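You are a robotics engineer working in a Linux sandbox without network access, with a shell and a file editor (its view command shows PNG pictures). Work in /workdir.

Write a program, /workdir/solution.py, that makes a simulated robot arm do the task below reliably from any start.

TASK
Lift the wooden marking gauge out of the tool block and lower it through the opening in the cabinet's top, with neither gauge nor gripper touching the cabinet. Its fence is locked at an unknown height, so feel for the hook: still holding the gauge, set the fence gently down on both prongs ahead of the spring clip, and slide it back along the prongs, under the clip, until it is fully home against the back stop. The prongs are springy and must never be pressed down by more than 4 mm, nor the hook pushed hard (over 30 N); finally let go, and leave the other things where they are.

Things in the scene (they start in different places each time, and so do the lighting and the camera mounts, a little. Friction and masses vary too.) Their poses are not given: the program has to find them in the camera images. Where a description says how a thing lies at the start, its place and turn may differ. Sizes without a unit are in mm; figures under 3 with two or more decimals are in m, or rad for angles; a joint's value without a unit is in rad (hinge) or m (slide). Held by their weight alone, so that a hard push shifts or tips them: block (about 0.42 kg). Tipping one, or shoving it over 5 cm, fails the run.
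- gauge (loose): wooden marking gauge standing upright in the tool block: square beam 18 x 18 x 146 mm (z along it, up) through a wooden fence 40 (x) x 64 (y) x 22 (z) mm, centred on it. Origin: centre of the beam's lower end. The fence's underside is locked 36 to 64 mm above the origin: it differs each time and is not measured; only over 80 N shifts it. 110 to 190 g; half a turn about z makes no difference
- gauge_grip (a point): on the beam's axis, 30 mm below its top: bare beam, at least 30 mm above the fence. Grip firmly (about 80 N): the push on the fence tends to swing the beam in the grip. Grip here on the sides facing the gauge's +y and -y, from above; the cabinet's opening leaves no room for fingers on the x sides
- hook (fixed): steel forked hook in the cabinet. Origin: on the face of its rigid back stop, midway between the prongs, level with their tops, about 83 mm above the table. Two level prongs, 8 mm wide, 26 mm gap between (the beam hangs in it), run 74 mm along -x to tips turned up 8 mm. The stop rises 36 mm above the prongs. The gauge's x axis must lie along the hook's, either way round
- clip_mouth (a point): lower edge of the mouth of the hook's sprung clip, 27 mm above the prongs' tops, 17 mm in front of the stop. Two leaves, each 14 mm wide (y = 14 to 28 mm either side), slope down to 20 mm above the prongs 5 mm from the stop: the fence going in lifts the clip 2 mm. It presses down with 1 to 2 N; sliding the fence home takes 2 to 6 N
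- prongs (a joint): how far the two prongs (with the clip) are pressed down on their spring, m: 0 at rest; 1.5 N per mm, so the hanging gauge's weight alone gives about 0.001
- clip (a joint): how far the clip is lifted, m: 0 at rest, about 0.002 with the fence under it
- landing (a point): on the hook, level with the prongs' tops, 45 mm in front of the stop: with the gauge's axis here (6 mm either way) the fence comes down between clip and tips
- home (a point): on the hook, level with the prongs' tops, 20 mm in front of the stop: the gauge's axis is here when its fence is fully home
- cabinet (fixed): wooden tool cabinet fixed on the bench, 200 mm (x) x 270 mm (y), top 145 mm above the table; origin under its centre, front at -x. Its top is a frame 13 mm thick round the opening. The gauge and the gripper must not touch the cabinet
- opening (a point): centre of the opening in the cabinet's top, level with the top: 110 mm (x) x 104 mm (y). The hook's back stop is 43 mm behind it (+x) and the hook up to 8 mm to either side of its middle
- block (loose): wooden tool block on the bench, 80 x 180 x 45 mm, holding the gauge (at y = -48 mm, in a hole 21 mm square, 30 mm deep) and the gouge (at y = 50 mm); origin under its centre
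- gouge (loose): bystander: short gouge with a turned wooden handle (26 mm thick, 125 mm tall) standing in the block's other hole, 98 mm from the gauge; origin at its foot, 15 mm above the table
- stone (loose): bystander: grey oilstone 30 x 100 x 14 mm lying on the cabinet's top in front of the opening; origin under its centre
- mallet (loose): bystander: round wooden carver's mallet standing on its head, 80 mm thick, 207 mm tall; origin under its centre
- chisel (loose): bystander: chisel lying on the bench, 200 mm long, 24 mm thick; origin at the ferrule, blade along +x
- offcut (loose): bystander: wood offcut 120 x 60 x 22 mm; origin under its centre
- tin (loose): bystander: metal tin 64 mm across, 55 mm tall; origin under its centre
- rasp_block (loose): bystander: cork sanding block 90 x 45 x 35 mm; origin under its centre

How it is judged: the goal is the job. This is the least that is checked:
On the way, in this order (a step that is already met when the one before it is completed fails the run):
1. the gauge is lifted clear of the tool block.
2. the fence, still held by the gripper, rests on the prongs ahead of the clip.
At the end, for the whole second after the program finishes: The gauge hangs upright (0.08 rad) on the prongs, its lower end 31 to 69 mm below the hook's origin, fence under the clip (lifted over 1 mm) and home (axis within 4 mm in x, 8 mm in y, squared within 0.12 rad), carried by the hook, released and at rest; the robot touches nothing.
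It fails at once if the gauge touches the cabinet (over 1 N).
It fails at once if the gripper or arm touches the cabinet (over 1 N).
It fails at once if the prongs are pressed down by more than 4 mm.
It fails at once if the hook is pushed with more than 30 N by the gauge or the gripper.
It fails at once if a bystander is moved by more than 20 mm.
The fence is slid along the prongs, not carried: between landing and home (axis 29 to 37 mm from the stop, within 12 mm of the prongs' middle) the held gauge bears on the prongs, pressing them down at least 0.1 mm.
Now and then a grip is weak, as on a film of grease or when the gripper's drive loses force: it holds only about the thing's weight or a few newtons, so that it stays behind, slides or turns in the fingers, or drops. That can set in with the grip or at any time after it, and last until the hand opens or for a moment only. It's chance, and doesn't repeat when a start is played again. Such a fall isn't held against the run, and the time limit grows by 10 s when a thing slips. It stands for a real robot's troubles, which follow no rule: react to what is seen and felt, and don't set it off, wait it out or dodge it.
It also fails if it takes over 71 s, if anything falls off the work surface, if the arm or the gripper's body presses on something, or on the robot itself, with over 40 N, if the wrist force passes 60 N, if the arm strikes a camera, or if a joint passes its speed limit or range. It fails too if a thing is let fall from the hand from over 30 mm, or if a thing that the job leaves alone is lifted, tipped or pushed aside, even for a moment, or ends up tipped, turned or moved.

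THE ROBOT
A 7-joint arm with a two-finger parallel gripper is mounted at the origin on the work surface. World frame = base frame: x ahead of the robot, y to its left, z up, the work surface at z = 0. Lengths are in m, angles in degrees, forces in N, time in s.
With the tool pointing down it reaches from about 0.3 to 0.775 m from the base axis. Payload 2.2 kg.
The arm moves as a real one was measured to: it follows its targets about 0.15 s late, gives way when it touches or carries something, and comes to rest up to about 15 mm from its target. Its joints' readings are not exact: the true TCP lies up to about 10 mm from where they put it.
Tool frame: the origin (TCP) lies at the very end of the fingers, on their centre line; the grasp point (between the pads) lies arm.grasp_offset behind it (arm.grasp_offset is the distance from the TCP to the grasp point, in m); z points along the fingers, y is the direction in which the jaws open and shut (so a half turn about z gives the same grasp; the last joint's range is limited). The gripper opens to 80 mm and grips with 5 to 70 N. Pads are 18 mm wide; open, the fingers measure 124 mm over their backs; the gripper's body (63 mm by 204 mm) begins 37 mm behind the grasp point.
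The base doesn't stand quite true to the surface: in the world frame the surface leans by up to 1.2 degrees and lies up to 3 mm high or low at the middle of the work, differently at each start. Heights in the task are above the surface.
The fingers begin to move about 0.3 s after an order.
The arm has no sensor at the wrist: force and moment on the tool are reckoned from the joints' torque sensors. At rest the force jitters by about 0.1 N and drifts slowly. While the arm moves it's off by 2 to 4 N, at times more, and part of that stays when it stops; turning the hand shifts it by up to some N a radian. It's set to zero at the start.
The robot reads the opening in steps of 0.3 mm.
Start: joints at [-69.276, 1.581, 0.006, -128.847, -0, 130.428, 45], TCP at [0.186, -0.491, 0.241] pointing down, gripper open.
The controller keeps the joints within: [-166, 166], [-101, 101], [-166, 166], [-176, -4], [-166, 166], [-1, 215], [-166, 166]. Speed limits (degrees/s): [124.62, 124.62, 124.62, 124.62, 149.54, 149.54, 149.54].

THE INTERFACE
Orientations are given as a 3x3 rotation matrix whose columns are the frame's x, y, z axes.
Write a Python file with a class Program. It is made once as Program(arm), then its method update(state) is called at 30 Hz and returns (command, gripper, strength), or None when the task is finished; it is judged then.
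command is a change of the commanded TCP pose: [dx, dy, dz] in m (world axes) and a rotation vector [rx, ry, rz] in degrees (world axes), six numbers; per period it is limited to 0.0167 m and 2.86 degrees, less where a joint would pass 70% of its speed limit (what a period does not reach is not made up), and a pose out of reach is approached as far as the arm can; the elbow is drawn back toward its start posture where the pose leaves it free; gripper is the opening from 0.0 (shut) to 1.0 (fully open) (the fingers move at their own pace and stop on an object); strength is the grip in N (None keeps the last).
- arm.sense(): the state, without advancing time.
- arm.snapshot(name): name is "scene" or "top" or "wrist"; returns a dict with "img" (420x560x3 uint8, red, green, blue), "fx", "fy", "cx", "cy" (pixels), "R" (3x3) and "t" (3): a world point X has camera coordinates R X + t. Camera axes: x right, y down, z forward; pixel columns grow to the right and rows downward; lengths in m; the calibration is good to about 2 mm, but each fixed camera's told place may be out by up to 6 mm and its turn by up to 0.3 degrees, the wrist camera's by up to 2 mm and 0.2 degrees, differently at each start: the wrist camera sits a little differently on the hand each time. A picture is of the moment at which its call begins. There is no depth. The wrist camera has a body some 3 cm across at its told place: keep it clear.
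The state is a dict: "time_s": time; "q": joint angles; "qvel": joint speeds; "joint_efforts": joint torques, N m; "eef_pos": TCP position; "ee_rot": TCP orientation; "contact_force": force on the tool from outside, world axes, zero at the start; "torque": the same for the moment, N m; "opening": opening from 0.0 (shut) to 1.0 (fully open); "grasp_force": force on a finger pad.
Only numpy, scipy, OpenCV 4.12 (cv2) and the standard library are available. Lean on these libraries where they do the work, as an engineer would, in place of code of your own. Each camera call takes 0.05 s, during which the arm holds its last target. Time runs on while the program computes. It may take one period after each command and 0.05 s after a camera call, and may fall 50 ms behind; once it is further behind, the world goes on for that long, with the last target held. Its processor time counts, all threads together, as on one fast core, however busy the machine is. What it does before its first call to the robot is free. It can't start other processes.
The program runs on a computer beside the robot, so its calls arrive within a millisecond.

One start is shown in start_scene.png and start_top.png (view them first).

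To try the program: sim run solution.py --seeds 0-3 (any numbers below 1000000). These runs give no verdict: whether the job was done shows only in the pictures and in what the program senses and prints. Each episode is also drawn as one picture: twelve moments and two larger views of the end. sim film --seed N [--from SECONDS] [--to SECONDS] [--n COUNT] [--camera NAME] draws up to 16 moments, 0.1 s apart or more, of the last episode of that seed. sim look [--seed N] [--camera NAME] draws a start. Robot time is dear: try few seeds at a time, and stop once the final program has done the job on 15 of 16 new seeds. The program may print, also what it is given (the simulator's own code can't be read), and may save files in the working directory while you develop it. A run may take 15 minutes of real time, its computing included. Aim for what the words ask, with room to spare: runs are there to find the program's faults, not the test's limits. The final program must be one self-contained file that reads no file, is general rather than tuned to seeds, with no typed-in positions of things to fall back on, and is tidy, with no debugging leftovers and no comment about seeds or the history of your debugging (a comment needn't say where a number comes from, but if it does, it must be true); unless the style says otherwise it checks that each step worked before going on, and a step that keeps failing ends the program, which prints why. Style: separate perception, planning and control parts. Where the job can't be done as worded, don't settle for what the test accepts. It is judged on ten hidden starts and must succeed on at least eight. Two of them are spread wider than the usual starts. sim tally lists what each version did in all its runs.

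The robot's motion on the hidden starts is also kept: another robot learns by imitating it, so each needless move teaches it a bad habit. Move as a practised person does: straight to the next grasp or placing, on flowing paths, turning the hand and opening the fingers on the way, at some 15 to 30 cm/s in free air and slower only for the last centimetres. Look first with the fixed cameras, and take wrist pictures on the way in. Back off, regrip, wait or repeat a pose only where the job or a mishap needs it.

View /workdir/start_scene.png

View /workdir/start_top.png

```bash
cd /workdir; ls -la; sim --help; sim run --help; sim look --help; sim film --help; nproc; python3 -V
```

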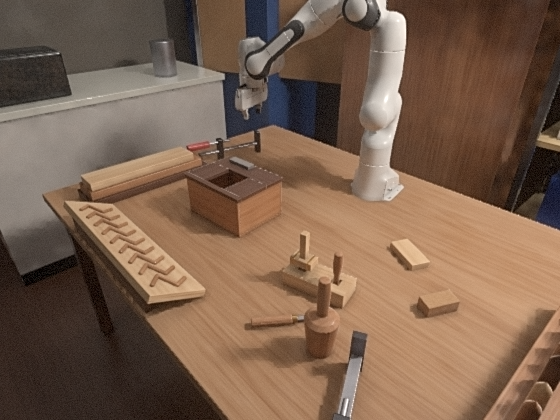

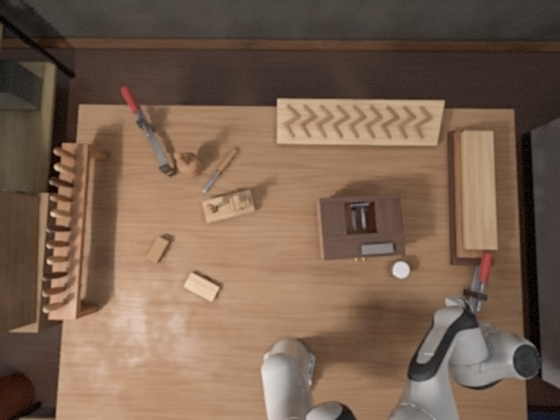

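```text
total 668
drwxr-xr-x  3 agent agent   4096 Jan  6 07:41 .
drwxr-xr-x 23 root  root    4096 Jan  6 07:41 ..
drwxr-xr-x  2 agent agent   4096 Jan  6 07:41 pics
-rw-r--r--  1 agent agent 365014 Jan  1  1970 start_scene.png
-rw-r--r--  1 agent agent 300147 Jan  1  1970 start_top.png
usage: sim [-h] {run,look,film,tally} ...

positional arguments:
  {run,look,film,tally}

options:
  -h, --help            show this help message and exit
usage: sim run [-h] [--seeds SEEDS] [--film] program

positional arguments:
  program

options:
  -h, --help     show this help message and exit
  --seeds SEEDS
  --film
usage: sim look [-h] [--seed SEED] [--camera CAMERA]

options:
  -h, --help       show this help message and exit
  --seed SEED
  --camera CAMERA
usage: sim film [-h] [--seed SEED] [--from START] [--to STOP] [--n N]
                [--camera CAMERA]

options:
  -h, --help       show this help message and exit
  --seed SEED
  --from START
  --to STOP
  --n N
  --camera CAMERA
4
Python 3.13.15
```

```bash
cd /workdir; sim look --seed 1; sim look --seed 2 --camera top; sim look --seed 2 --camera wrist; ls -la pics; sim tally; python3 -c "import cv2,scipy,numpy;print(cv2.__version__,scipy.__version__,numpy.__version__)"; pip list 2>/dev/null
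```

```text
picture: /workdir/pics/look_1.png
picture: /workdir/pics/look_2.png
picture: /workdir/pics/look_3.png
total 920
drwxr-xr-x 2 agent agent   4096 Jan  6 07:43 .
drwxr-xr-x 3 agent agent   4096 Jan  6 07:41 ..
-rw-r--r-- 1 agent agent 357552 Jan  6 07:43 look_1.png
-rw-r--r-- 1 agent agent 299587 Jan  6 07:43 look_2.png
-rw-r--r-- 1 agent agent 268565 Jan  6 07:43 look_3.png
no runs yet
4.12.0 1.16.1 2.3.5
```

View /workdir/pics/look_1.png

View /workdir/pics/look_2.png

View /workdir/pics/look_3.png

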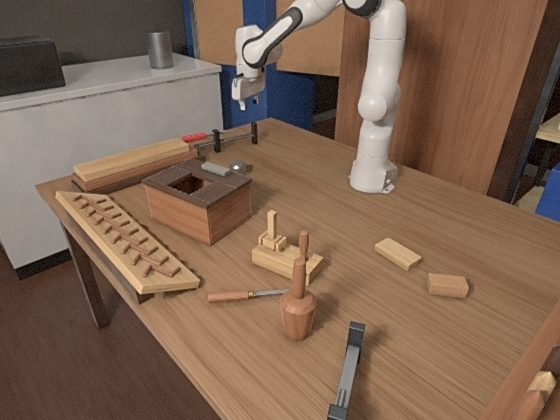

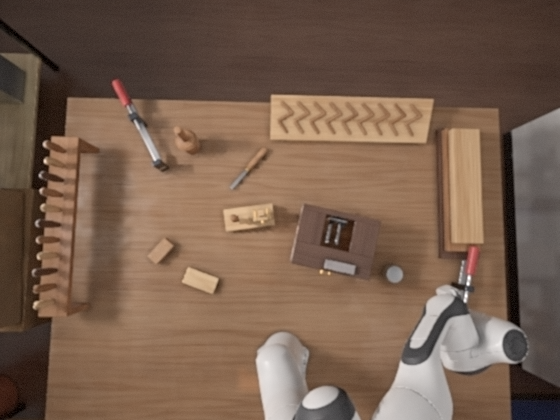

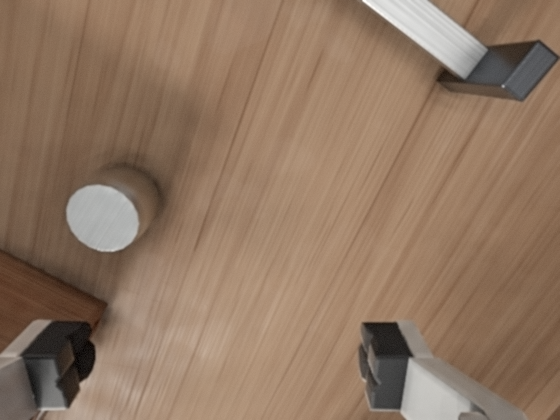

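```bash
cd /workdir; mkdir -p data; cat > grab.py <<'E'
import numpy as np, pickle, time, os
class Program:
    def __init__(s, arm):
        s.arm=arm
    def update(s, st):
        d={n:s.arm.snapshot(n) for n in ("scene","top","wrist")}
        d['st']=st
        n=len([f for f in os.listdir('/workdir/data') if f.startswith('start')])
        pickle.dump(d,open('/workdir/data/start%02d.pkl'%n,'wb'))
        print(n, s.arm.grasp_offset, [a for a in dir(s.arm) if a[0]!='_'])
        if n==0: print(st); print({k:{a:b for a,b in v.items() if a!='img'} for k,v in d.items() if k!='st'})
        return None
E
time sim run grab.py --seeds 0-11; ls data pics
```

```text
seed 0: ran (1.45 s)
  peaks (forces smoothed over 0.04 s; joint_speed as a share of its limit): {'wrist_N': 0.08, 'joint_speed': 0.0}
  printed:
    2 0.0088 ['PlanningError', 'grasp_offset', 'sense', 'snapshot']
seed 1: ran (1.45 s)
  peaks (forces smoothed over 0.04 s; joint_speed as a share of its limit): {'wrist_N': 0.07, 'joint_speed': 0.0}
  printed:
    0 0.0088 ['PlanningError', 'grasp_offset', 'sense', 'snapshot']
    {'time_s': 0.0, 'q': array([-6.92766503e+01,  1.83735674e+00,  4.49719429e-03, -1.28809770e+02,
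            1.67118492e-05,  1.30425955e+02,  4.50000694e+01]), 'qvel': array([-0.04746079, -0.01930256,  0.04517023,  0.0439369 ,  0.02584388,
            0.06825322,  0.0239193 ]), 'joint_efforts': array([  0.4775237 , -30.14599709,   0.50296765,  21.49668081,
             0.47524895,   2.43288725,  -0.10199107]), 'eef_pos': array([ 0.18575565, -0.49086573,  0.239113  ]), 'ee_rot': array([[ 3.53924390e-01, -9.35273044e-01, -1.36365950e-03],
           [-9.35266072e-01, -3.53927017e-01,  3.61126071e-03],
           [-3.86015074e-03, -2.72877533e-06, -9.99992550e-01]]), 'contact_force': array([0., 0., 0.]), 'torque': array([ 0.00540271, -0.01236114,  0.00365717]), 'grasp_force': 0.0, 'opening': 1.0017391304347827}
    {'scene': {'fx': 393.3442277114264, 'fy': 393.3442277114264, 'cx': 281.4380112911745, 'cy': 211.3535563422143, 'R': array([[-0.73431945,  0.67856783,  0.01790647],
           [ 0.33944398,  0.38992165, -0.85600169],
           [-0.58783733, -0.62250045, -0.51666282]]), 't': array([ 0.33603434, -0.10292108,  1.518574  ])}, 'top': {'fx': 332.77433199722515, 'fy': 332.77433199722515, 'cx': 279.9870250063354, 'cy': 212.84710019109662, 'R': array([[-2.04700195e-02, -9.99790462e-01,  9.98591465e-05],
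           [-9.97130394e-01,  2.04082752e-02, -7.29004784e-02],
           [ 7.28831650e-02, -1.59184681e-03, -9.97339215e-01]]), 't': array([0.04295412, 0.50968471, 1.23443337])}, 'wrist': {'fx': 372.2287217336586, 'fy': 372.2287217336586, 'cx': 274.5478921537865, 'cy': 208.46253640718635, 'R': array([[-9.35361777e-01, -3.53692082e-01, -5.07576502e-04],
           [-3.32108035e-01,  8.77785897e-01,  3.45247985e-01],
           [-1.21665935e-01,  3.23100339e-01, -9.38511359e-01]]), 't': array([-0.01480446,  0.44793519,  0.51966423])}}
seed 2: ran (1.45 s)
  peaks (forces smoothed over 0.04 s; joint_speed as a share of its limit): {'wrist_N': 0.05, 'joint_speed': 0.0}
  printed:
    1 0.0088 ['PlanningError', 'grasp_offset', 'sense', 'snapshot']
seed 3: ran (1.45 s)
  peaks (forces smoothed over 0.04 s; joint_speed as a share of its limit): {'wrist_N': 0.07, 'joint_speed': 0.0}
  printed:
    3 0.0088 ['PlanningError', 'grasp_offset', 'sense', 'snapshot']
seed 4: ran (1.45 s)
  peaks (forces smoothed over 0.04 s; joint_speed as a share of its limit): {'wrist_N': 0.08, 'joint_speed': 0.0}
  printed:
    4 0.0088 ['PlanningError', 'grasp_offset', 'sense', 'snapshot']
seed 5: ran (1.45 s)
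  peaks (forces smoothed over 0.04 s; joint_speed as a share of its limit): {'wrist_N': 0.05, 'joint_speed': 0.0}
  printed:
    5 0.0088 ['PlanningError', 'grasp_offset', 'sense', 'snapshot']
seed 6: ran (1.45 s)
  peaks (forces smoothed over 0.04 s; joint_speed as a share of its limit): {'wrist_N': 0.08, 'joint_speed': 0.0}
  printed:
    7 0.0088 ['PlanningError', 'grasp_offset', 'sense', 'snapshot']
seed 7: ran (1.45 s)
  peaks (forces smoothed over 0.04 s; joint_speed as a share of its limit): {'wrist_N': 0.13, 'joint_speed': 0.0}
  printed:
    6 0.0088 ['PlanningError', 'grasp_offset', 'sense', 'snapshot']
seed 8: ran (1.45 s)
  peaks (forces smoothed over 0.04 s; joint_speed as a share of its limit): {'wrist_N': 0.09, 'joint_speed': 0.0}
  printed:
    8 0.0088 ['PlanningError', 'grasp_offset', 'sense', 'snapshot']
seed 9: ran (1.45 s)
  peaks (forces smoothed over 0.04 s; joint_speed as a share of its limit): {'wrist_N': 0.1, 'joint_speed': 0.0}
  printed:
    9 0.0088 ['PlanningError', 'grasp_offset', 'sense', 'snapshot']
seed 10: ran (1.45 s)
  peaks (forces smoothed over 0.04 s; joint_speed as a share of its limit): {'wrist_N': 0.06, 'joint_speed': 0.0}
  printed:
    10 0.0088 ['PlanningError', 'grasp_offset', 'sense', 'snapshot']
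seed 11: ran (1.45 s)
  peaks (forces smoothed over 0.04 s; joint_speed as a share of its limit): {'wrist_N': 0.1, 'joint_speed': 0.0}
  printed:
    11 0.0088 ['PlanningError', 'grasp_offset', 'sense', 'snapshot']
12 run
data:
start00.pkl
start01.pkl
start02.pkl
start03.pkl
start04.pkl
start05.pkl
start06.pkl
start07.pkl
start08.pkl
start09.pkl
start10.pkl
start11.pkl

pics:
look_1.png
look_2.png
look_3.png

real	0m11.837s
user	0m0.027s
sys	0m0.008s
```

```bash
cd /workdir; cat > v1.py <<'E'
import pickle,cv2,numpy as np
np.set_printoptions(precision=4,suppress=True)
D=[pickle.load(open('data/start%02d.pkl'%i,'rb')) for i in range(12)]
T=[cv2.resize(d['top']['img'][90:320,130:450,::-1],None,fx=1.6,fy=1.6,interpolation=cv2.INTER_CUBIC) for d in D]
cv2.imwrite('pics/t.png',np.vstack([np.hstack(T[i*3:i*3+3]) for i in range(4)]))
T=[cv2.resize(d['scene']['img'][130:370,110:430,::-1],None,fx=1.6,fy=1.6,interpolation=cv2.INTER_CUBIC) for d in D]
cv2.imwrite('pics/s.png',np.vstack([np.hstack(T[i*3:i*3+3]) for i in range(4)]))
for d in D:
    w=d['wrist'];st=d['st']
    c=-w['R'].T@w['t']
    print(st['ee_rot'].T@(c-st['eef_pos']), (w['R']@st['ee_rot'])[2],w['fx'], -d['top']['R'].T@d['top']['t'],-d['scene']['R'].T@d['scene']['t'])
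print(w['R']@st['ee_rot'])
E
python3 v1.py
```

View /workdir/pics/t.png

View /workdir/pics/s.png

```text
[ 0.0746  0.0151 -0.0942] [-0.3416 -0.0006  0.9398] 372.2287217336586 [0.4191 0.0345 1.2683] [1.1744 0.7574 0.6905]
[ 0.0746  0.0151 -0.0942] [-0.3416 -0.0006  0.9398] 372.2287217336586 [0.4049 0.0319 1.273 ] [1.1758 0.7777 0.7363]
[ 0.0746  0.0151 -0.0942] [-0.3416 -0.0006  0.9398] 372.2287217336586 [0.417  0.009  1.2477] [1.1599 0.772  0.75  ]
[ 0.0746  0.0151 -0.0942] [-0.3416 -0.0006  0.9398] 372.2287217336586 [0.3983 0.0263 1.2683] [1.1636 0.7668 0.7415]
[ 0.0746  0.0151 -0.0942] [-0.3416 -0.0006  0.9398] 372.2287217336586 [0.4156 0.0253 1.2721] [1.1833 0.7986 0.7187]
[ 0.0746  0.0151 -0.0942] [-0.3416 -0.0006  0.9398] 372.2287217336586 [0.4104 0.0228 1.2559] [1.1664 0.7548 0.7381]
[ 0.0746  0.0151 -0.0942] [-0.3416 -0.0006  0.9398] 372.2287217336586 [0.3855 0.004  1.2498] [1.1453 0.7533 0.7207]
[ 0.0746  0.0151 -0.0942] [-0.3416 -0.0006  0.9398] 372.2287217336586 [0.4547 0.014  1.2621] [1.172  0.7703 0.7278]
[ 0.0746  0.0151 -0.0942] [-0.3416 -0.0006  0.9398] 372.2287217336586 [0.4382 0.0437 1.2635] [1.1965 0.78   0.6942]
[ 0.0746  0.0151 -0.0942] [-0.3416 -0.0006  0.9398] 372.2287217336586 [0.4265 0.0418 1.2713] [1.1766 0.7924 0.6968]
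[ 0.0746  0.0151 -0.0942] [-0.3416 -0.0006  0.9398] 372.2287217336586 [0.4533 0.0159 1.2776] [1.173  0.7798 0.7218]
[ 0.0746  0.0151 -0.0942] [-0.3416 -0.0006  0.9398] 372.2287217336586 [0.3961 0.0337 1.2733] [1.1488 0.8015 0.7216]
[[-0.0002  1.      0.0005]
 [-0.9398 -0.0001 -0.3416]
 [-0.3416 -0.0006  0.9398]]
```

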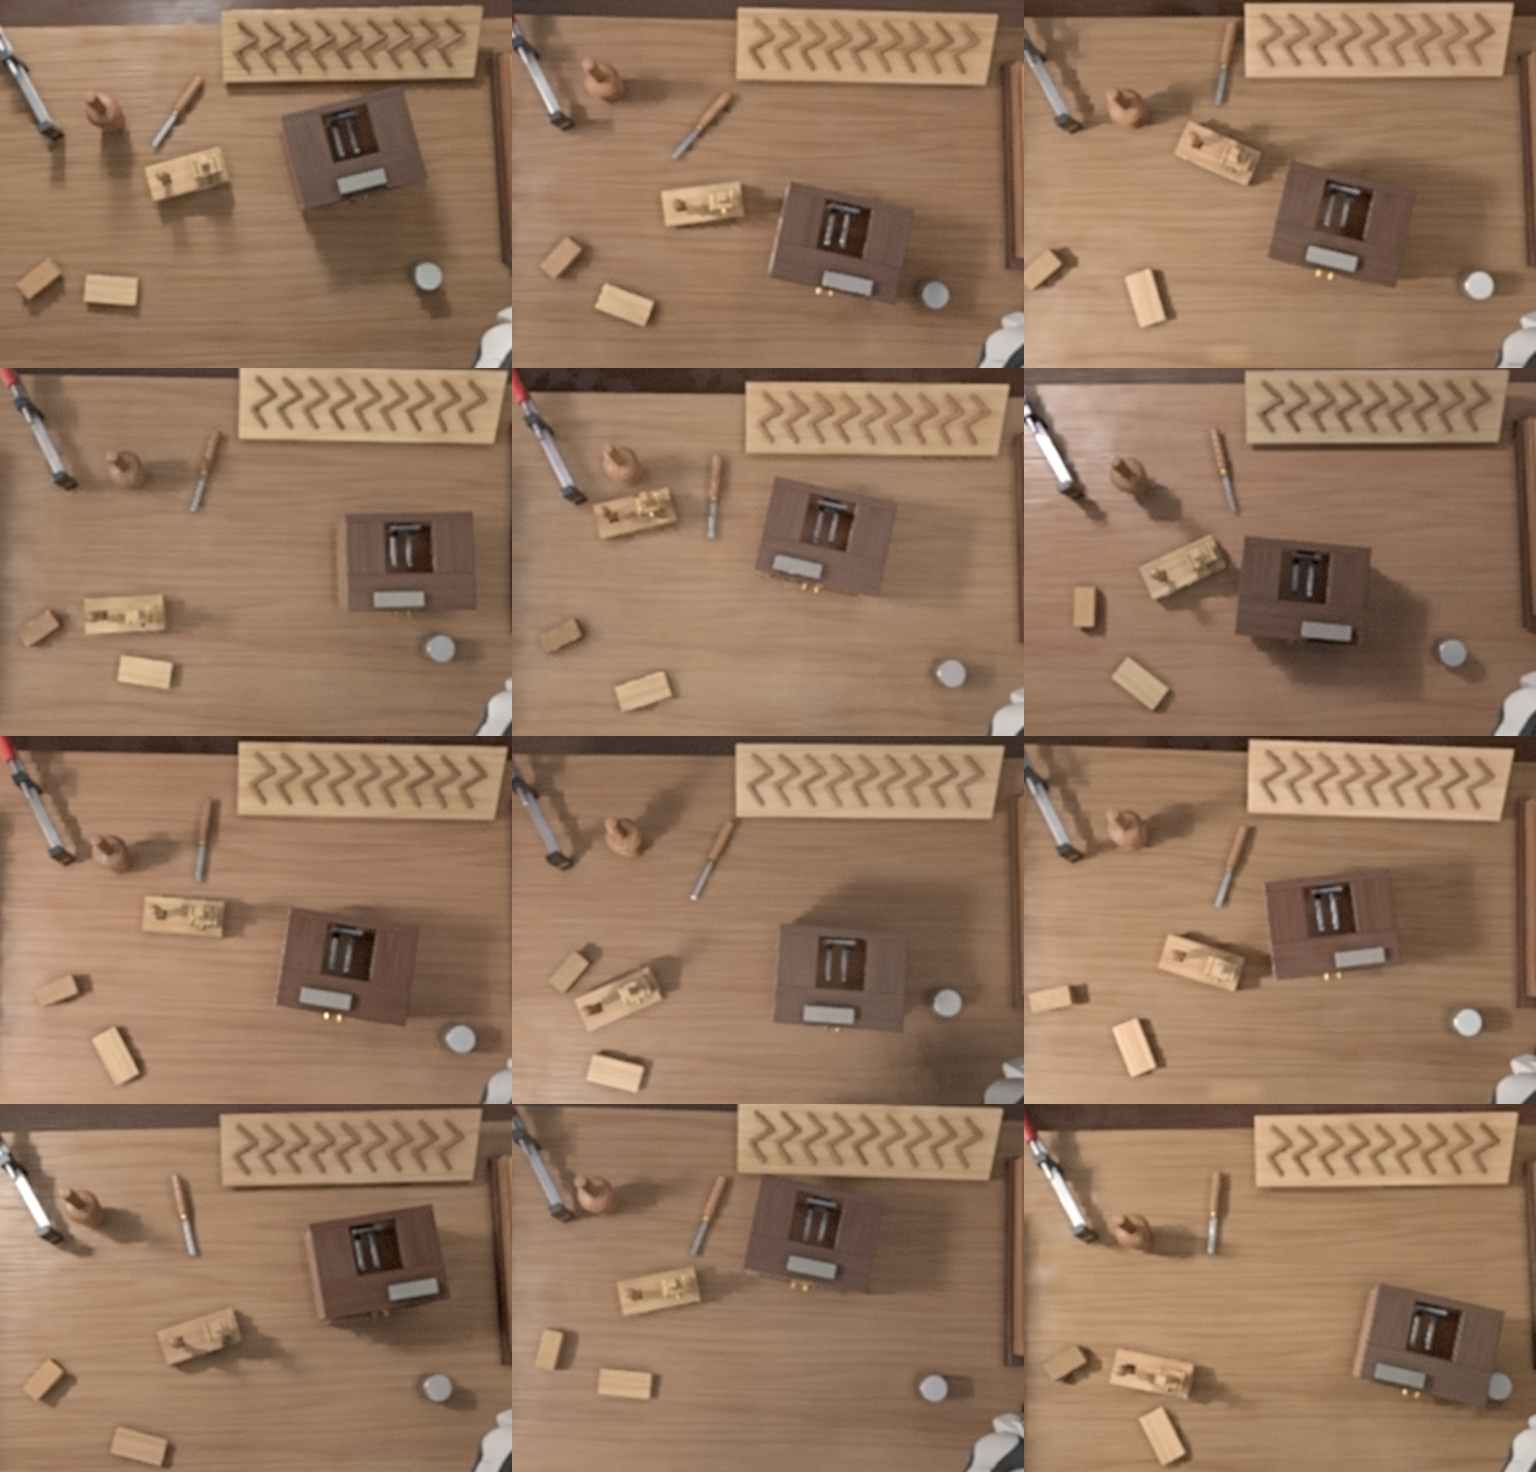

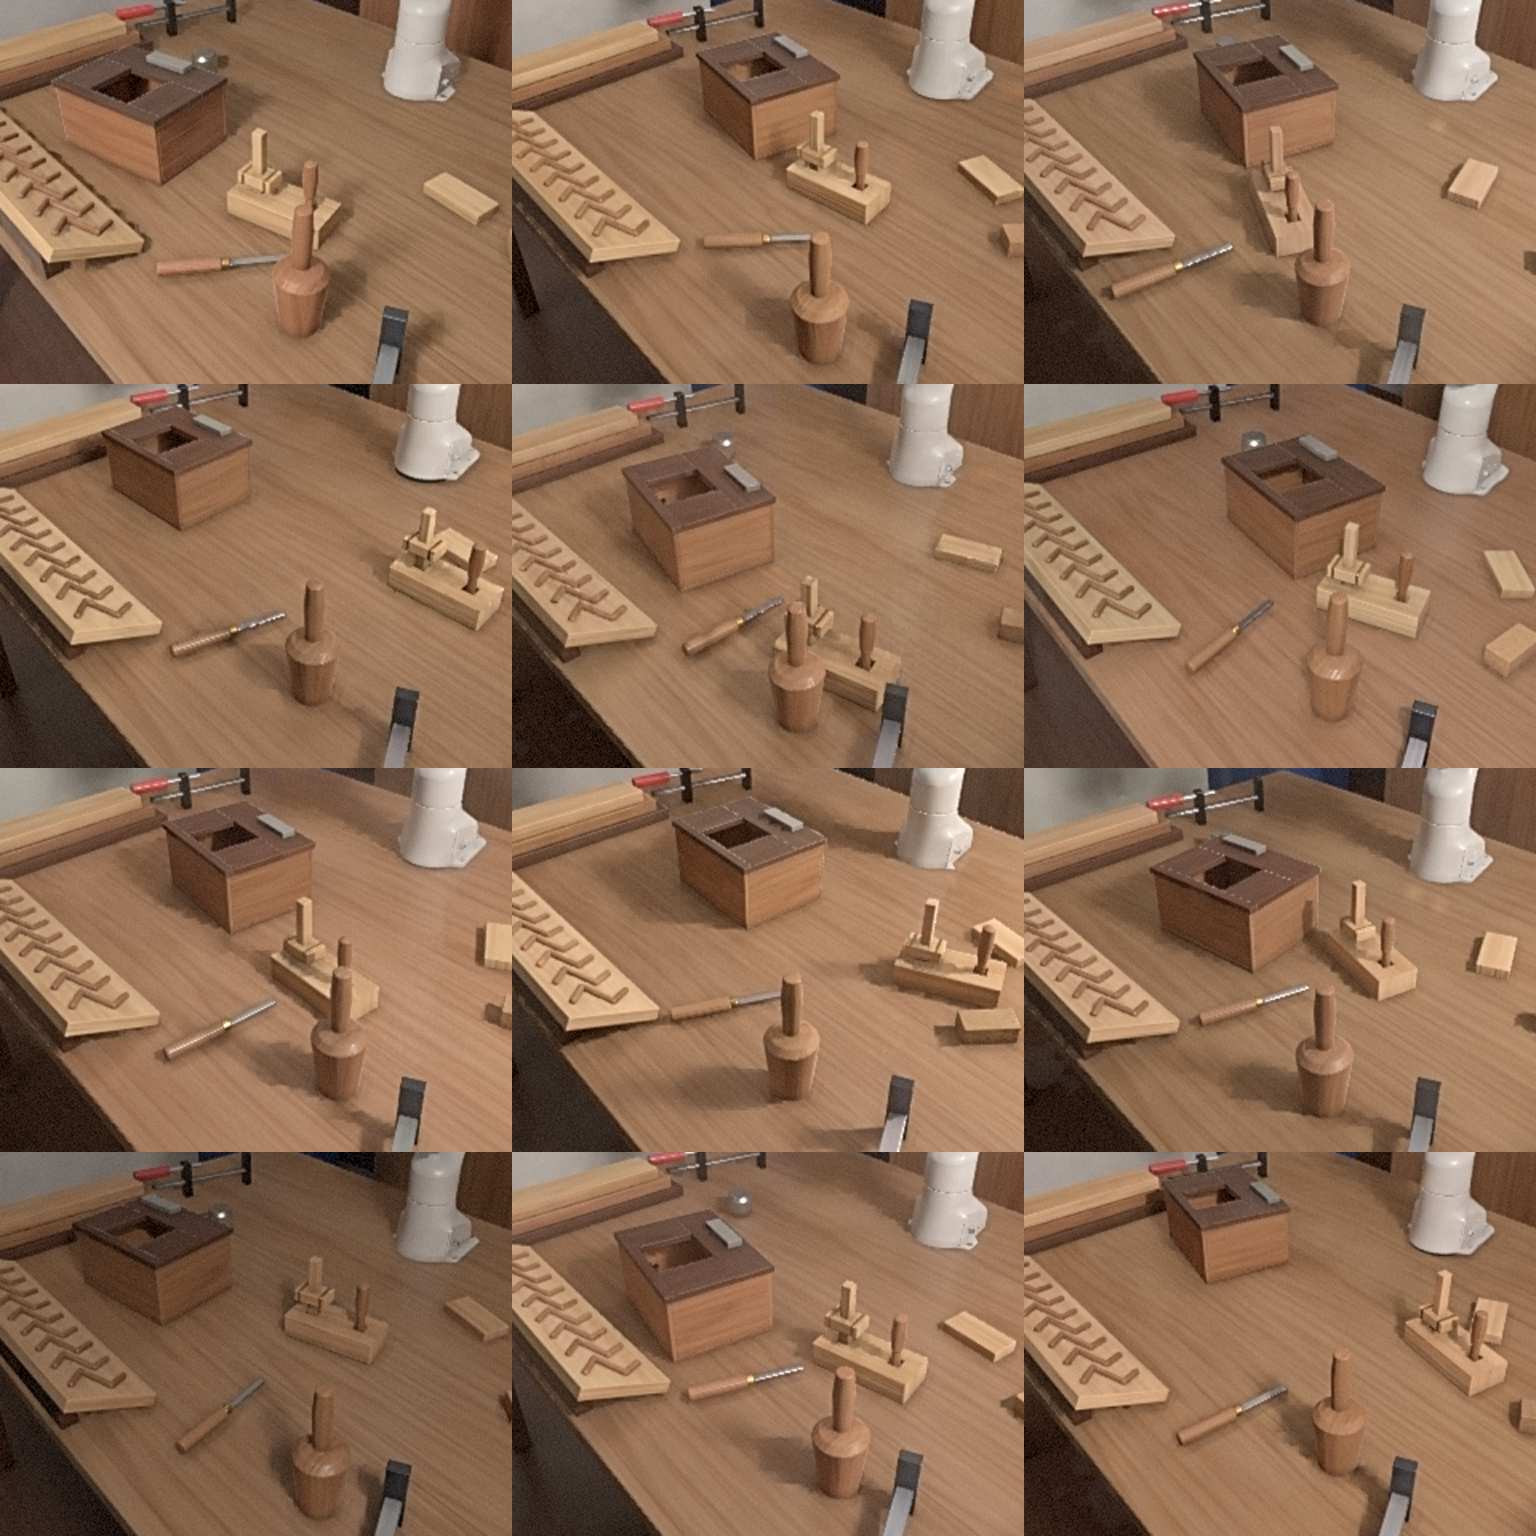

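```bash
cd /workdir; cat > coarse.py <<'E'
import numpy as np, cv2
cv2.setNumThreads(1)
def rotz(a):
    c,s=np.cos(a),np.sin(a); return np.array([[c,-s,0],[s,c,0],[0,0,1.]])
def K(v): return np.array([[v['fx'],0,v['cx']],[0,v['fy'],v['cy']],[0,0,1]])
def rect_search(v,z,size,sign,hole=None,n=5,px=0.004):
    L=np.log(v['img'].astype(np.float32)[...,1]+8)
    N=250; c=np.array([0.5,0,z]); out=[]
    for a in np.radians(np.arange(-90,90,4)):
        R=rotz(a); o=c-R@np.array([N/2*px,N/2*px,0])
        H=K(v)@np.c_[v['R']@R[:,0]*px,v['R']@R[:,1]*px,v['R']@o+v['t']]
        W=cv2.warpPerspective(L,H,(N,N),flags=cv2.INTER_LINEAR|cv2.WARP_INVERSE_MAP,borderMode=cv2.BORDER_REPLICATE)
        gx=np.tanh(cv2.Sobel(W,-1,1,0)/8/0.05)*sign; gy=np.tanh(cv2.Sobel(W,-1,0,1)/8/0.05)*sign
        hx,hy=[int(round(s/2/px)) for s in size]
        bx=cv2.blur(gx,(1,2*hy-1)); by=cv2.blur(gy,(2*hx-1,1))
        sides=np.stack([np.roll(bx,hx,1),-np.roll(bx,-hx,1),np.roll(by,hy,0),-np.roll(by,-hy,0)])
        S=sides.mean(0)+0.5*sides.min(0)
        _,m,_,l=cv2.minMaxLoc(S)
        out.append((m,a,o+R@np.array([l[0]*px,l[1]*px,0])))
    out.sort(key=lambda t:-t[0]); keep=[]
    for o in out:
        if all(np.linalg.norm(o[2]-k[2])>0.04 for k in keep): keep.append(o)
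    return keep[:n]
if __name__=='__main__':
    import pickle,time
    np.set_printoptions(precision=3,suppress=True)
    for i in range(12):
        d=pickle.load(open('data/start%02d.pkl'%i,'rb')); t=time.time()
        A=rect_search(d['top'],.145,(.2,.27),-1,n=2);B=rect_search(d['top'],.045,(.08,.18),1,n=2)
        print(i,round(time.time()-t,2),[(round(m,2),round(np.degrees(a)),p[:2]) for m,a,p in A+B])
E
python3 coarse.py; python3 - <<'E'
import pickle,cv2,numpy as np
d=pickle.load(open('/workdir/data/start03.pkl','rb'))
a=cv2.resize(d['top']['img'][150:290,160:440,::-1],None,fx=5,fy=5,interpolation=cv2.INTER_CUBIC)
b=cv2.resize(d['scene']['img'][135:295,160:440,::-1],None,fx=5,fy=5,interpolation=cv2.INTER_CUBIC)
cv2.imwrite('/workdir/pics/t.png',np.vstack([a,b]))
E
```

View /workdir/pics/t.png

```text
0 0.13 [(0.82, 18, array([ 0.42 , -0.257])), (0.78, 14, array([ 0.594, -0.212])), (1.37, 14, array([0.564, 0.156])), (0.89, 6, array([0.556, 0.199]))]
1 0.12 [(0.68, -10, array([ 0.404, -0.174])), (0.63, 70, array([ 0.844, -0.483])), (1.46, 10, array([0.497, 0.133])), (0.81, 82, array([ 0.88 , -0.057]))]
2 0.11 [(0.84, -14, array([ 0.44 , -0.142])), (0.63, -10, array([ 0.485, -0.152])), (1.28, -26, array([0.615, 0.126])), (0.83, 78, array([ 0.448, -0.148]))]
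3 0.12 [(0.83, 6, array([ 0.493, -0.314])), (0.59, -90, array([ 0.468, -0.352])), (1.29, 6, array([0.371, 0.312])), (0.88, 82, array([ 0.875, -0.061]))]
4 0.11 [(0.95, -10, array([ 0.561, -0.112])), (0.74, -2, array([0.656, 0.011])), (1.32, 14, array([0.638, 0.323])), (0.81, 82, array([ 0.872, -0.113]))]
5 0.11 [(0.66, -6, array([ 0.429, -0.061])), (0.63, 82, array([ 0.401, -0.103])), (1.43, 26, array([0.5  , 0.209])), (0.85, 14, array([ 0.928, -0.409]))]
6 0.12 [(0.99, -6, array([ 0.441, -0.183])), (0.6, 2, array([ 0.844, -0.456])), (1.39, -2, array([0.546, 0.178])), (0.82, 82, array([ 0.875, -0.117]))]
7 0.11 [(0.61, -6, array([ 0.41 , -0.171])), (0.6, -14, array([0.991, 0.348])), (0.9, 22, array([0.361, 0.323])), (0.82, 78, array([ 0.871, -0.177]))]
8 0.12 [(0.81, 10, array([ 0.516, -0.135])), (0.7, -2, array([ 0.015, -0.135])), (1.4, -14, array([0.435, 0.152])), (0.86, 82, array([ 0.874, -0.242]))]
9 0.11 [(1.12, 6, array([ 0.597, -0.271])), (0.73, -86, array([ 0.566, -0.312])), (1.36, 18, array([0.443, 0.124])), (0.82, 78, array([ 0.88 , -0.175]))]
10 0.09 [(0.86, -10, array([ 0.619, -0.106])), (0.73, -14, array([ 0.651, -0.021])), (1.4, 14, array([0.507, 0.237])), (0.88, 82, array([ 0.872, -0.113]))]
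11 0.09 [(0.92, -14, array([ 0.393, -0.311])), (0.58, 2, array([0.698, 0.295])), (1.26, -14, array([0.345, 0.303])), (0.94, 14, array([ 0.931, -0.408]))]
```

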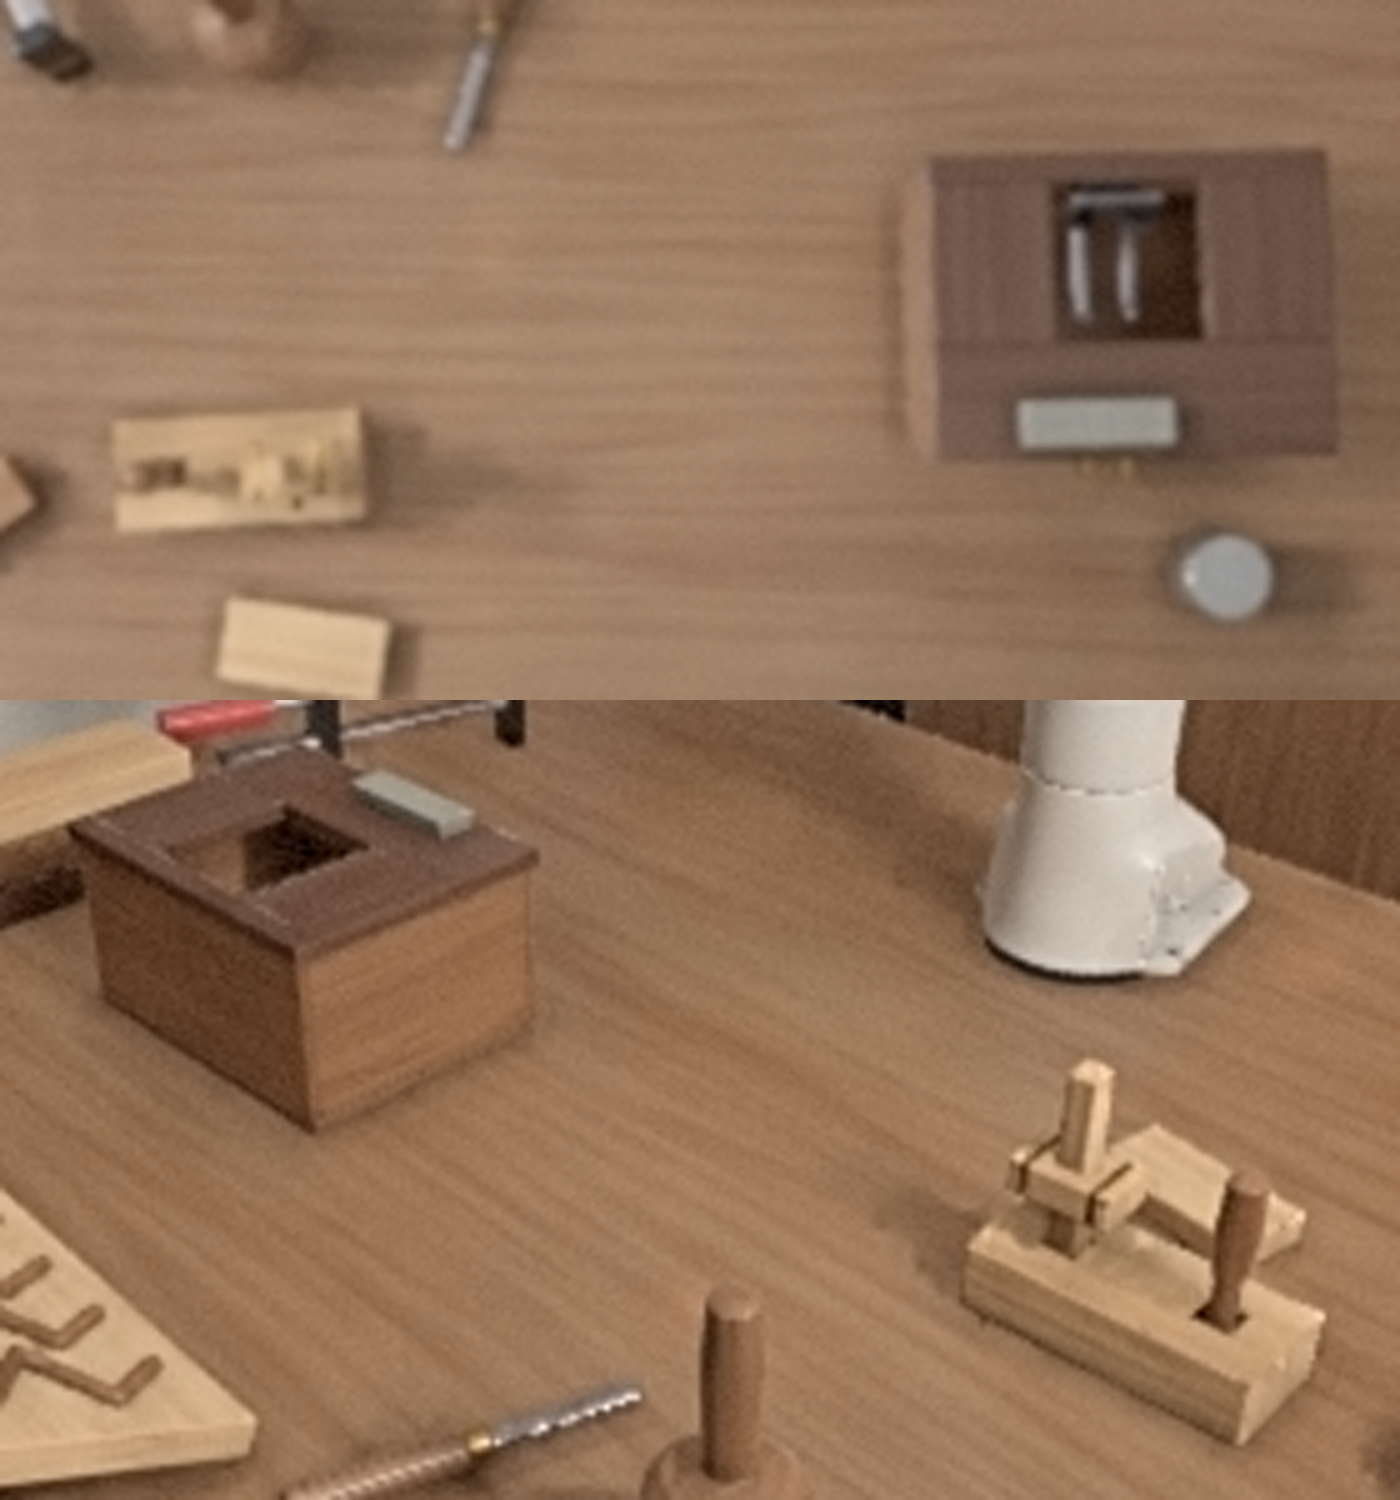

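```bash
cd /workdir; cat > v2.py <<'E'
from coarse import *
import pickle
T=[]
for i,a,p in [(3,2,(.493,-.314)),(9,7,(.597,-.271)),(6,-7,(.441,-.183)),(7,-3,(.41,-.171))]:
    v=pickle.load(open('data/start%02d.pkl'%i,'rb'))['top']
    px=.001;N=400;R=rotz(np.radians(a)); o=np.array([*p,.145])-R@np.array([.2,.2,0])
    H=K(v)@np.c_[v['R']@R[:,0]*px,v['R']@R[:,1]*px,v['R']@o+v['t']]
    W=cv2.warpPerspective(v['img'],H,(N,N),flags=cv2.INTER_CUBIC|cv2.WARP_INVERSE_MAP)
    L=np.log(W.astype(float)+8)
    f=(L[...,1]-L[...,2])
    g=L[...,1]+2*(L[...,1]-L[...,2])
    n=lambda f:cv2.cvtColor(cv2.normalize(f,None,0,255,cv2.NORM_MINMAX).astype(np.uint8),cv2.COLOR_GRAY2BGR)
    T.append(np.vstack([W[...,::-1],n(f),n(g)]))
cv2.imwrite('pics/t.png',np.hstack(T))
E
python3 v2.py
```

View /workdir/pics/t.png

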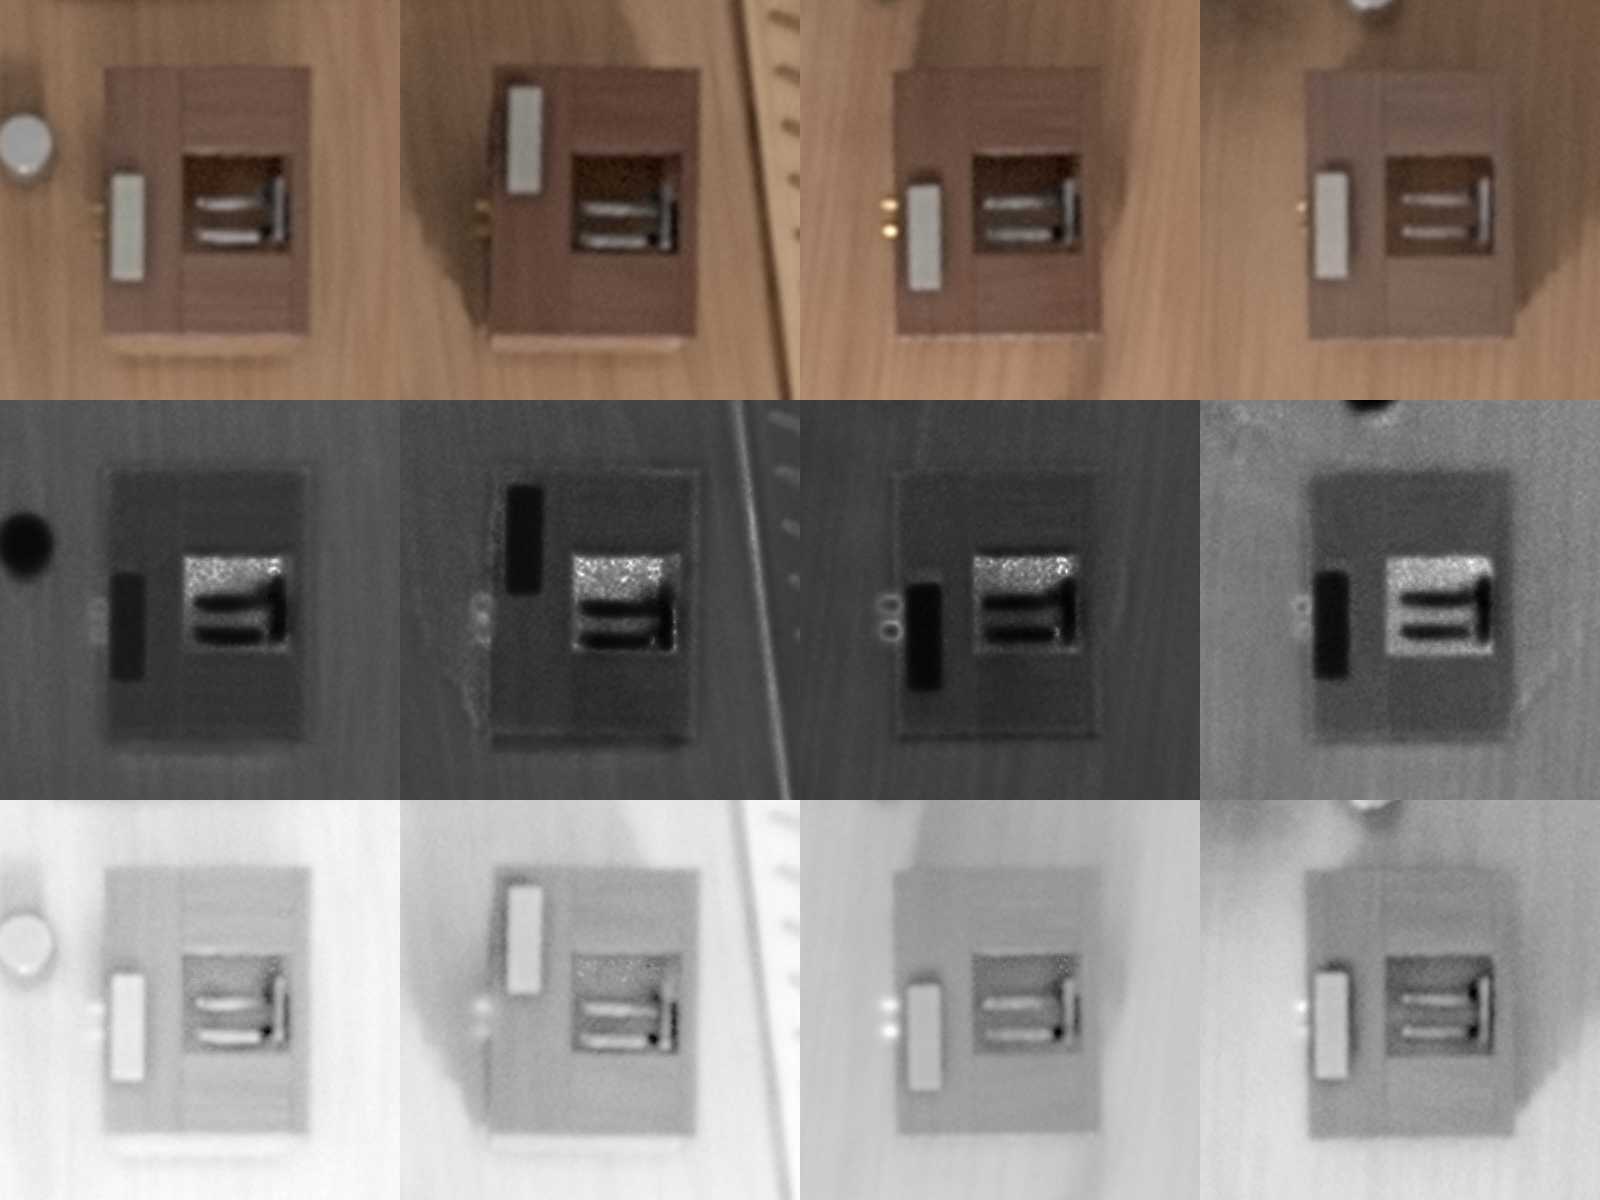

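```bash
cd /workdir; cat > explore.py <<'E'
import numpy as np, pickle, os, sys, cv2
from scipy.spatial.transform import Rotation as Rot
exec(open('/workdir/coarse.py').read().split("if __name__")[0])
DOWN=np.diag([1.,-1,-1])
class Program:
    def __init__(s, arm):
        s.arm=arm; s.g=s.run(); s.log=[]; s.pics=[]; s.grip=1.0; s.tag=''
    def update(s, st):
        s.st=st
        try: c=next(s.g)
        except StopIteration:
            pickle.dump((s.log,s.pics,s.info),open('/workdir/data/ex_%d.pkl'%int(s.info[0][0]*1000),'wb')); print(s.info); return None
        s.log.append(dict(st,cmd=s.p.copy(),cR=s.R.copy(),tag=s.tag))
        return c,s.grip,70
    def step(s,p,R):
        d=p-s.p; r=Rot.from_matrix(R@s.R.T).as_rotvec(degrees=True); s.p=p.copy(); s.R=R
        return np.r_[d,r]
    def snap(s):
        st=s.arm.sense(); s.pics.append((s.tag,st,s.arm.snapshot('wrist')))
    def move(s,p,yaw,T,snaps=(),lin=False):
        p0=s.p.copy();R0=s.R; rv=Rot.from_matrix(rotz(yaw)@DOWN@R0.T).as_rotvec(); n=int(T*30)
        for i in range(1,n+1):
            u=i/n; 
            if not lin: u=u**3*(10-15*u+6*u*u)
            if i in [int(x*n) for x in snaps]: s.snap()
            yield s.step(p0+(p-p0)*u,Rot.from_rotvec(rv*u).as_matrix()@R0)
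    def wait(s,T):
        for i in range(int(T*30)): yield np.zeros(6)
    def run(s):
        s.p=s.st['eef_pos'].copy(); s.R=s.st['ee_rot'].copy()
        top=s.arm.snapshot('top')
        _,a,c=rect_search(top,.145,(.206,.27),-1)[0]; _,b,g=rect_search(top,.045,(.08,.18),1)[0]
        o=c+rotz(a)@[.03,0,0]; g=g+rotz(b)@[0,-.048,0]; s.info=(o,a,g,b)
        Z=lambda p,z:np.array([p[0],p[1],z])
        s.tag='cab'; yield from s.move(Z(o,.29),a,2.5,(.6,.8)); yield from s.wait(1); s.snap()
        s.tag='cab2'; yield from s.move(Z(o,.22),a,1); yield from s.wait(.7); s.snap()
        s.tag='slow'; yield from s.move(Z(o,.19),a,3,lin=True);yield from s.wait(.7)
        s.tag='slow2'; yield from s.move(Z(o,.18),a,2.5,lin=True);yield from s.wait(.7); s.snap()
        s.tag='slide'; yield from s.move(Z(o+rotz(a)@[.025,0,0],.18),a,2,lin=True);yield from s.wait(.7)
        s.tag='up'; yield from s.move(Z(o,.26),a,1)
        s.tag='g'; yield from s.move(Z(g,.24),b,2.5,(.6,.8)); yield from s.wait(.7); s.snap()
        s.tag='g2'; yield from s.move(Z(g,.185),b,1); yield from s.wait(.7); s.snap()
        s.tag='g3'; yield from s.move(Z(g,.135),b,1); yield from s.wait(.7); s.snap()
E
sim run explore.py --seeds 3-4; ls data
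```

```text
seed 3: ran (24.3 s, 0.05 s of it while the program computed)
  peaks (forces smoothed over 0.04 s; joint_speed as a share of its limit): {'wrist_N': 2.91, 'joint_speed': 0.35}
  printed:
    (array([ 0.52887768, -0.31118175,  0.145     ]), np.float64(0.03490658503988659), array([0.37567604, 0.26445331, 0.045     ]), np.float64(0.10471975511965978))
seed 4: ran (24.25 s)
  peaks (forces smoothed over 0.04 s; joint_speed as a share of its limit): {'wrist_N': 2.65, 'joint_speed': 0.26}
  printed:
    (array([ 0.60000045, -0.11974937,  0.145     ]), np.float64(-0.24434609527920614), array([0.64957681, 0.27639605, 0.045     ]), np.float64(0.24434609527920614))
seed 3 drawn, picture: /workdir/pics/film_14_3.png
seed 4 drawn, picture: /workdir/pics/film_14_4.png
2 run
ex_528.pkl
ex_600.pkl
start00.pkl
start01.pkl
start02.pkl
start03.pkl
start04.pkl
start05.pkl
start06.pkl
start07.pkl
start08.pkl
start09.pkl
start10.pkl
start11.pkl
```

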